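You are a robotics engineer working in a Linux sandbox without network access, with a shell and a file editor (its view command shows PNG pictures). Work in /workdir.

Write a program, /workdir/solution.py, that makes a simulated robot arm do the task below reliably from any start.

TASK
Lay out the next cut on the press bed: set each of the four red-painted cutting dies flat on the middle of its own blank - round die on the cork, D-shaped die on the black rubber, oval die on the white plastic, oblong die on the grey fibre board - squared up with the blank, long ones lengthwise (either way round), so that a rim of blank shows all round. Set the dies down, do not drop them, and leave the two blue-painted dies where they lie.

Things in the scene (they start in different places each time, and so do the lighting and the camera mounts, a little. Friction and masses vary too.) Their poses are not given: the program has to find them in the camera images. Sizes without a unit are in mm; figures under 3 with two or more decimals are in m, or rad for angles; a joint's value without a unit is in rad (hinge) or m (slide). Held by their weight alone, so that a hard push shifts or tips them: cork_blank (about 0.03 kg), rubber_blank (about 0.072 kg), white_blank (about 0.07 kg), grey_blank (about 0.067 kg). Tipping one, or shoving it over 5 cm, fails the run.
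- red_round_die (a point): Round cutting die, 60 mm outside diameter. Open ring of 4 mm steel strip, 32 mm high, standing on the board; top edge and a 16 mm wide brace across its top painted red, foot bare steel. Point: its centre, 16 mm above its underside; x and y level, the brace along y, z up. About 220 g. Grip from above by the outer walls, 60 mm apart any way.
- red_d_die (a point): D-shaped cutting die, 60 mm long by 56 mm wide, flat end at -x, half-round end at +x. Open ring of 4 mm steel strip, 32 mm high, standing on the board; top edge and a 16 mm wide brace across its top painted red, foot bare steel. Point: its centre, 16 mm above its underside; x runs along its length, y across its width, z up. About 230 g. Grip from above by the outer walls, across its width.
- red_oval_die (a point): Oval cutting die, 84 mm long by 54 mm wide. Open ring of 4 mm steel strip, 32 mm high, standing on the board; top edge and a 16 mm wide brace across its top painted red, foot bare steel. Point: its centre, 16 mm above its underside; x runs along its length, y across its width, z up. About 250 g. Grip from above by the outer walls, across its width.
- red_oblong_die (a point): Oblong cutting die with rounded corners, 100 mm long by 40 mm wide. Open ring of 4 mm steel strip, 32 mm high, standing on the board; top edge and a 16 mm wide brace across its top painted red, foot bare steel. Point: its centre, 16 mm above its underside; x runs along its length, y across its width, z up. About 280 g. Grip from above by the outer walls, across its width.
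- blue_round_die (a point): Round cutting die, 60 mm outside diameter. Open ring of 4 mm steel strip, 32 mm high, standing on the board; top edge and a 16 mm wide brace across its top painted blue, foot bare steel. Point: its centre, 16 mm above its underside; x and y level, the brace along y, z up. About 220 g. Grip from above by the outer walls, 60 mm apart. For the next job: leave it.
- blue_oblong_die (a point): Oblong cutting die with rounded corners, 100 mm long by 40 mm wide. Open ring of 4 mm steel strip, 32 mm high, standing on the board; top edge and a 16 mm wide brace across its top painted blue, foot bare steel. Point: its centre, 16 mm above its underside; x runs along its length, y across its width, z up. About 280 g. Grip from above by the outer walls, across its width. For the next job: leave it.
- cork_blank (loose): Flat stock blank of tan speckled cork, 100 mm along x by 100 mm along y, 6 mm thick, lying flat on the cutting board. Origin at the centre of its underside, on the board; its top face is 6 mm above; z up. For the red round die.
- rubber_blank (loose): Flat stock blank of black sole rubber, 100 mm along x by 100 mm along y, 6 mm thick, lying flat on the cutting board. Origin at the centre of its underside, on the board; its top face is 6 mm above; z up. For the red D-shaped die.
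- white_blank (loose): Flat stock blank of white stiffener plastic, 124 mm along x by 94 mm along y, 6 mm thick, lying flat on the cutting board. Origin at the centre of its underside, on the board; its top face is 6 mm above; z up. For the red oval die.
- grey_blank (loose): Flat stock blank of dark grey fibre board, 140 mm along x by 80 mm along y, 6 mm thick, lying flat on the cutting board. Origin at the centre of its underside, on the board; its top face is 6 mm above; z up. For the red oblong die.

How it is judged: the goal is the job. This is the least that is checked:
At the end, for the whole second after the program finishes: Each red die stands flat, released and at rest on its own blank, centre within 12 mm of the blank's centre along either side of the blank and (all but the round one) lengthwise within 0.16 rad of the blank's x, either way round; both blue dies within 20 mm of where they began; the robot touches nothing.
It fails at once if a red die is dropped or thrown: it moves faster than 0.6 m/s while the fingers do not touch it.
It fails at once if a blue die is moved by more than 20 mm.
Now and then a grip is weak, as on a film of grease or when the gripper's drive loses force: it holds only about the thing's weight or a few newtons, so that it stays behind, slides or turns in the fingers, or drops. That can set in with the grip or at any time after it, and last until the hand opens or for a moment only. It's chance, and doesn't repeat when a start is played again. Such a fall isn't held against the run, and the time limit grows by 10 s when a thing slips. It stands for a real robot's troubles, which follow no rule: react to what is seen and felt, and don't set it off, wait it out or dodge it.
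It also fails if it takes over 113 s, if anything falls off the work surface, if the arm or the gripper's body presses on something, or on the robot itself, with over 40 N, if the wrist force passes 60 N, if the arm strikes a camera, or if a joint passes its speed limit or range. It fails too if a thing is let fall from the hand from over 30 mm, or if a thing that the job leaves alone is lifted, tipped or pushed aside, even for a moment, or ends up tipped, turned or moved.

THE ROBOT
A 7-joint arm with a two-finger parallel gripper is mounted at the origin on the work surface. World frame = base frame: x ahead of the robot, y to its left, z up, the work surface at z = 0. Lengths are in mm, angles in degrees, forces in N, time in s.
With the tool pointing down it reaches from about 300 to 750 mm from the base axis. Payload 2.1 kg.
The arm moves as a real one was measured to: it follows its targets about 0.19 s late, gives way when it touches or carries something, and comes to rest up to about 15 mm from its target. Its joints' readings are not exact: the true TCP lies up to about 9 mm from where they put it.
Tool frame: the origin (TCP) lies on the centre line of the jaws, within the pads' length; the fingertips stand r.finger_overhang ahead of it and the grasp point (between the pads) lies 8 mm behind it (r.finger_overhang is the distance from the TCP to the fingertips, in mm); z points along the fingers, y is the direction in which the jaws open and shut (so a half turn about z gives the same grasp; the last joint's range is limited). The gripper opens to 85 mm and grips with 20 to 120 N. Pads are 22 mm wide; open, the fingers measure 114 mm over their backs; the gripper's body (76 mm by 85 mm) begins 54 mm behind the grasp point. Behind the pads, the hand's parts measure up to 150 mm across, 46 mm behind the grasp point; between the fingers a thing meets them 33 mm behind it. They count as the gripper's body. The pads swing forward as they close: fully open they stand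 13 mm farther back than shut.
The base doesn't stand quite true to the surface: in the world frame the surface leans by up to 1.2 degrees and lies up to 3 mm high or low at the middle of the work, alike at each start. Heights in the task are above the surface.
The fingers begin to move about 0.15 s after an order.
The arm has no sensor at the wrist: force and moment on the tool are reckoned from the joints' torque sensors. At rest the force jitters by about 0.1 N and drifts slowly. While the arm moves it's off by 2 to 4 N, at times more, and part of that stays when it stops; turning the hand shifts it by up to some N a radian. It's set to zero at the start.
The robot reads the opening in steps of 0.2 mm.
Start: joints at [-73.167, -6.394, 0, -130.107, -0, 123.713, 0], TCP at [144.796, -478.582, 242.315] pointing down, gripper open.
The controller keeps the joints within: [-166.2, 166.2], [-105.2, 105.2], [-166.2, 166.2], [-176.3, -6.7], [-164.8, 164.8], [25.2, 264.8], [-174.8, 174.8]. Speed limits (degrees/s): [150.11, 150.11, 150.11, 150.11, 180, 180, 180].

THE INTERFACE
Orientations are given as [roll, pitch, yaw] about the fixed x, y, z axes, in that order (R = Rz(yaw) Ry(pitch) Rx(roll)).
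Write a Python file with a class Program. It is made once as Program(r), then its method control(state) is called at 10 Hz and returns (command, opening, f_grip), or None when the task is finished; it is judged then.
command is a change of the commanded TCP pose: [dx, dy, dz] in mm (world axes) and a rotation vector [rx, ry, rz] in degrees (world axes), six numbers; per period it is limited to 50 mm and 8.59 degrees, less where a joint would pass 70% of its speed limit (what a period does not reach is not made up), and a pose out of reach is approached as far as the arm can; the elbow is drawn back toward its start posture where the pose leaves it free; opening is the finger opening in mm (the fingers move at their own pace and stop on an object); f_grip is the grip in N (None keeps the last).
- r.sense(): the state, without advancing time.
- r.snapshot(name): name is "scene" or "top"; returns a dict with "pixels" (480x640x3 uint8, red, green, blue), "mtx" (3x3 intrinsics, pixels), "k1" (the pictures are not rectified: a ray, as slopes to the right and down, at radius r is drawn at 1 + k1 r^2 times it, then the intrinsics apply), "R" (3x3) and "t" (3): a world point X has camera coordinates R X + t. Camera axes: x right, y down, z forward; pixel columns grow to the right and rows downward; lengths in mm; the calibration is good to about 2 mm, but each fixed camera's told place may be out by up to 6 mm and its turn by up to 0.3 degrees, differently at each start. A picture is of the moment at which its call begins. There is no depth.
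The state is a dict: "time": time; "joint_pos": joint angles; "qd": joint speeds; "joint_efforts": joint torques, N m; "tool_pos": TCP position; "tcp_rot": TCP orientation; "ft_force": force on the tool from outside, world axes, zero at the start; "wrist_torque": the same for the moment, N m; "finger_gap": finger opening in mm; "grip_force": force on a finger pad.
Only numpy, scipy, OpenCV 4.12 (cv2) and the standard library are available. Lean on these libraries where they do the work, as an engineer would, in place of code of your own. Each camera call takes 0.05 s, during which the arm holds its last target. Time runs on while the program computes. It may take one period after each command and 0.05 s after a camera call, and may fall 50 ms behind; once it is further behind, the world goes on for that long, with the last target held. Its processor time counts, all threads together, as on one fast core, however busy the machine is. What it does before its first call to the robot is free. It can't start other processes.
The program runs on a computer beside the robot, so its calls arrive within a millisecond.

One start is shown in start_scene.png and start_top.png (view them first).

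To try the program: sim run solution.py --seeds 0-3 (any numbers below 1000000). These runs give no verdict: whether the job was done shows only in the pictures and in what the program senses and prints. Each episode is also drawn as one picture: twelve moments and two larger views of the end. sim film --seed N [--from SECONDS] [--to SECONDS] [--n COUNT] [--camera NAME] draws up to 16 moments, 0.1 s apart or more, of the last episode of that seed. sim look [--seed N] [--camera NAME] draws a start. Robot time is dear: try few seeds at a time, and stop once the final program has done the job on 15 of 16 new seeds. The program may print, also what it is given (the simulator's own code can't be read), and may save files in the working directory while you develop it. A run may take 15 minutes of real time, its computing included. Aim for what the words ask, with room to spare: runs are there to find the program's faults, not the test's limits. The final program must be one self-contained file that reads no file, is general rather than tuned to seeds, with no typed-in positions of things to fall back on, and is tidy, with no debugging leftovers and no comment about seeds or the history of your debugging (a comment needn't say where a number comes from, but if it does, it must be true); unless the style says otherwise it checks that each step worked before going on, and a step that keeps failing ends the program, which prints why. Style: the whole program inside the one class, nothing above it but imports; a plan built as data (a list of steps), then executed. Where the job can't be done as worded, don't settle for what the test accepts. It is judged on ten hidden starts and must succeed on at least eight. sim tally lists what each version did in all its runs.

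View /workdir/start_scene.png

View /workdir/start_top.png

```bash
cd /workdir; ls -la; sim --help; sim run --help; sim look --help; nproc; python3 -c "import cv2,scipy;print(cv2.__version__,scipy.__version__)"
```

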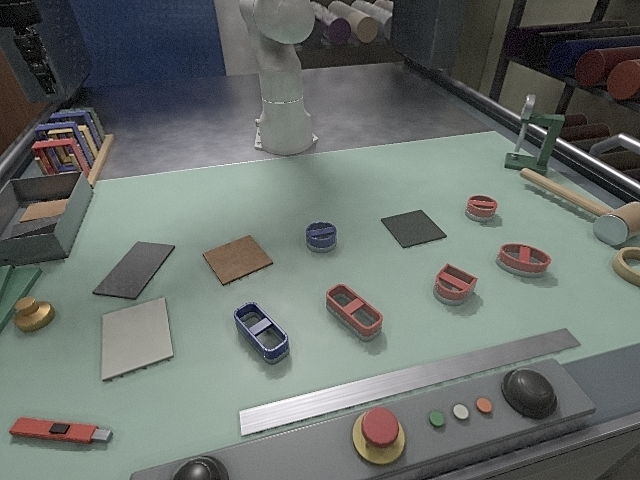

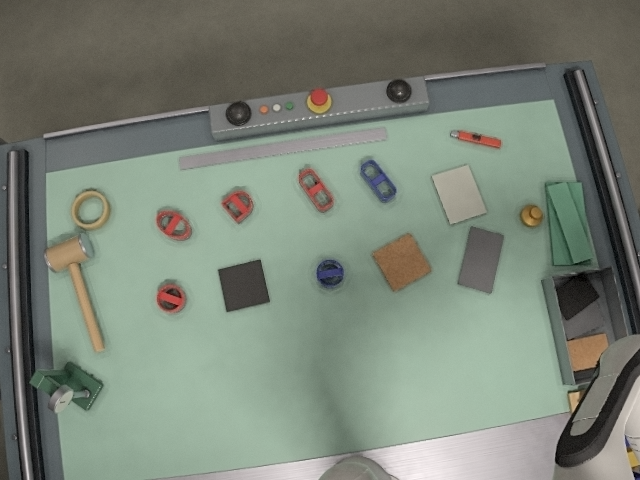

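```text
total 868
drwxr-xr-x  3 agent agent   4096 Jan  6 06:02 .
drwxr-xr-x 23 root  root    4096 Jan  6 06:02 ..
drwxr-xr-x  2 agent agent   4096 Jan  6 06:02 pics
-rw-r--r--  1 agent agent 483688 Jan  1  1970 start_scene.png
-rw-r--r--  1 agent agent 386976 Jan  1  1970 start_top.png
usage: sim [-h] {run,look,film,tally} ...

positional arguments:
  {run,look,film,tally}

options:
  -h, --help            show this help message and exit
usage: sim run [-h] [--seeds SEEDS] [--film] program

positional arguments:
  program

options:
  -h, --help     show this help message and exit
  --seeds SEEDS
  --film
usage: sim look [-h] [--seed SEED] [--camera CAMERA]

options:
  -h, --help       show this help message and exit
  --seed SEED
  --camera CAMERA
4
4.12.0 1.16.1
```

```bash
cd /workdir; mkdir -p dev data; cat > dev/probe.py <<'E'
import numpy as np, pickle, time, os
class Program:
    def __init__(s,r):
        s.r=r
        d={n:r.snapshot(n) for n in("top","scene")}
        d['state']=r.sense()
        n=len(os.listdir('/workdir/data'))
        pickle.dump(d,open('/workdir/data/s%02d.pkl'%n,'wb'))
        if n==0:
            print(d['state'], r.finger_overhang, [a for a in dir(r) if not a.startswith('_')])
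        for n in("top","scene"):
            c=d[n];print(n,c['mtx'].ravel(),c['k1'],-c['R'].T@c['t'],c['R'][2])
    def control(s,st): return None
E
sim run dev/probe.py --seeds 0-7; ls data pics; sim tally
```

```text
seed 0: ran (1.4 s)
  peaks (forces smoothed over 0.04 s; joint_speed as a share of its limit): {'wrist_N': 0.04, 'joint_speed': 0.0}
  printed:
    top [528.09277124   0.         323.36689829   0.         528.09277124
     239.37657523   0.           0.           1.        ] -0.14086691004530935 [ 308.84556914    2.50631334 1156.81116463] [ 0.21904693 -0.01059754 -0.97565677]
    scene [375.98834502   0.         328.57784516   0.         375.98834502
     240.56491355   0.           0.           1.        ] 0.005876510727321302 [1004.54266836 -154.14079644  499.04167416] [-0.68249576  0.23640279 -0.69160195]
seed 1: ran (1.4 s)
  peaks (forces smoothed over 0.04 s; joint_speed as a share of its limit): {'wrist_N': 0.04, 'joint_speed': 0.0}
  printed:
    top [528.09277124   0.         323.36689829   0.         528.09277124
     239.37657523   0.           0.           1.        ] -0.14086691004530935 [ 291.41403466   13.23919525 1177.85123835] [ 0.22661045 -0.00668992 -0.9739625 ]
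    scene [375.98834502   0.         328.57784516   0.         375.98834502
     240.56491355   0.           0.           1.        ] 0.005876510727321302 [1007.20056813 -175.84626762  460.82167558] [-0.69909191  0.28864742 -0.65418129]
seed 2: ran (1.4 s)
  peaks (forces smoothed over 0.04 s; joint_speed as a share of its limit): {'wrist_N': 0.04, 'joint_speed': 0.0}
  printed:
    top [528.09277124   0.         323.36689829   0.         528.09277124
     239.37657523   0.           0.           1.        ] -0.14086691004530935 [ 302.8619176    30.23429674 1182.99086377] [ 0.22212898 -0.03201967 -0.97449138]
    scene [375.98834502   0.         328.57784516   0.         375.98834502
     240.56491355   0.           0.           1.        ] 0.005876510727321302 [1023.80042805 -148.09270698  484.69620873] [-0.69837002  0.20882336 -0.68459632]
seed 3: ran (1.4 s)
  peaks (forces smoothed over 0.04 s; joint_speed as a share of its limit): {'wrist_N': 0.04, 'joint_speed': 0.0}
  printed:
    {'time': 0.1, 'joint_pos': array([-7.31667715e+01, -6.28199638e+00, -2.12018476e-04, -1.30130527e+02,
            7.40609646e-05,  1.23722766e+02,  9.34397107e-05]), 'qd': array([-0.07785756,  0.07060299,  0.16579221,  0.06229748,  0.03445741,
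           -0.15788477, -0.04018592]), 'joint_efforts': array([  0.17822873, -27.17123049,   0.08912743,  23.06174446,
             0.69913705,   2.51837807,  -0.03158524]), 'tool_pos': array([ 144.70657864, -478.29409316,  241.16693957]), 'tcp_rot': array([-1.79999915e+02,  1.25765372e-01, -7.31671168e+01]), 'ft_force': array([-0.10219397,  0.01844621, -0.00475926]), 'wrist_torque': array([-0.00064411,  0.0025491 , -0.0055414 ]), 'grip_force': 0.0, 'finger_gap': 85.491} 11.0 ['PlanningError', 'finger_overhang', 'sense', 'snapshot']
    top [528.09277124   0.         323.36689829   0.         528.09277124
     239.37657523   0.           0.           1.        ] -0.14086691004530935 [ 315.89500234   13.44328991 1183.98300724] [ 0.19243697  0.00271003 -0.98130559]
    scene [375.98834502   0.         328.57784516   0.         375.98834502
     240.56491355   0.           0.           1.        ] 0.005876510727321302 [1023.02898388 -163.52327162  486.09140834] [-0.69198901  0.23316603 -0.68321652]
seed 4: ran (1.4 s)
  peaks (forces smoothed over 0.04 s; joint_speed as a share of its limit): {'wrist_N': 0.04, 'joint_speed': 0.0}
  printed:
    top [528.09277124   0.         323.36689829   0.         528.09277124
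     239.37657523   0.           0.           1.        ] -0.14086691004530935 [2.92482267e+02 1.62469986e-01 1.18133605e+03] [ 0.22701939  0.00779471 -0.97385904]
    scene [375.98834502   0.         328.57784516   0.         375.98834502
     240.56491355   0.           0.           1.        ] 0.005876510727321302 [1020.59872603 -138.44382336  485.54931765] [-0.71795971  0.23704851 -0.65447831]
seed 5: ran (1.4 s)
  peaks (forces smoothed over 0.04 s; joint_speed as a share of its limit): {'wrist_N': 0.04, 'joint_speed': 0.0}
  printed:
    top [528.09277124   0.         323.36689829   0.         528.09277124
     239.37657523   0.           0.           1.        ] -0.14086691004530935 [ 301.33547127   25.01373534 1168.78784827] [ 0.2153054  -0.02670662 -0.97618151]
    scene [375.98834502   0.         328.57784516   0.         375.98834502
     240.56491355   0.           0.           1.        ] 0.005876510727321302 [1010.82446761 -166.45296939  484.98641311] [-0.68820379  0.25642768 -0.6786902 ]
seed 6: ran (1.4 s)
  peaks (forces smoothed over 0.04 s; joint_speed as a share of its limit): {'wrist_N': 0.04, 'joint_speed': 0.0}
  printed:
    top [528.09277124   0.         323.36689829   0.         528.09277124
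     239.37657523   0.           0.           1.        ] -0.14086691004530935 [ 3.28510795e+02 -9.65333406e-01  1.17129854e+03] [ 0.20339618 -0.00860314 -0.97905872]
    scene [375.98834502   0.         328.57784516   0.         375.98834502
     240.56491355   0.           0.           1.        ] 0.005876510727321302 [1006.17883224 -159.99603015  491.62134305] [-0.68534316  0.26236185 -0.67931657]
seed 7: ran (1.4 s)
  peaks (forces smoothed over 0.04 s; joint_speed as a share of its limit): {'wrist_N': 0.04, 'joint_speed': 0.0}
  printed:
    top [528.09277124   0.         323.36689829   0.         528.09277124
     239.37657523   0.           0.           1.        ] -0.14086691004530935 [ 288.15390697    3.6906871  1161.95118793] [ 0.23141335  0.00968511 -0.97280731]
    scene [375.98834502   0.         328.57784516   0.         375.98834502
     240.56491355   0.           0.           1.        ] 0.005876510727321302 [ 998.65378417 -171.61874657  460.15854662] [-0.69623089  0.25585263 -0.67067278]
8 run
data:
s00.pkl
s01.pkl
s02.pkl
s03.pkl
s04.pkl
s05.pkl
s06.pkl
s07.pkl

pics:
version 1, dev/probe.py: 8 runs, on seeds 0-7; peak wrist force 0 N, highest fall 0 mm, largest shift of a thing to be left alone 0 mm
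The program as it stands hasn't run.
```

```bash
cd /workdir; cat > dev/view.py <<'E'
import numpy as np, pickle, cv2, glob
def proj(c,X):
    p=X@c['R'].T+c['t']; u=p[...,:2]/p[...,2:]
    u=u*(1+c['k1']*(u**2).sum(-1,keepdims=True))
    return u*np.array([c['mtx'][0,0],c['mtx'][1,1]])+c['mtx'][:2,2]
def ortho(c,z,res=1.):
    xs=np.arange(820,200,-res);ys=np.arange(560,-560,-res)
    X=np.stack([*np.meshgrid(xs,ys,indexing='ij'),np.full((len(xs),len(ys)),z)],-1)
    p=proj(c,X).astype('f4')
    return cv2.remap(c['pixels'],p[...,0],p[...,1],cv2.INTER_CUBIC)
if __name__=='__main__':
    D=[pickle.load(open(f,'rb')) for f in sorted(glob.glob('data/*.pkl'))][:8]
    for n in('top','scene'):
        ims=[ortho(d[n],6,1.3) for d in D]
        cv2.imwrite(f'dev/{n}.png',np.vstack([np.hstack(ims[i:i+2]) for i in range(0,8,2)])[...,::-1])
    d=D[0]
    cv2.imwrite('dev/z.png',np.vstack([cv2.resize(d['top']['pixels'][130:330,120:540],None,fx=4,fy=4,interpolation=cv2.INTER_CUBIC),cv2.resize(d['scene']['pixels'][180:400,120:540],None,fx=4,fy=4,interpolation=cv2.INTER_CUBIC)])[...,::-1])
E
python3 dev/view.py
```

View /workdir/dev/top.png

View /workdir/dev/scene.png

View /workdir/dev/z.png

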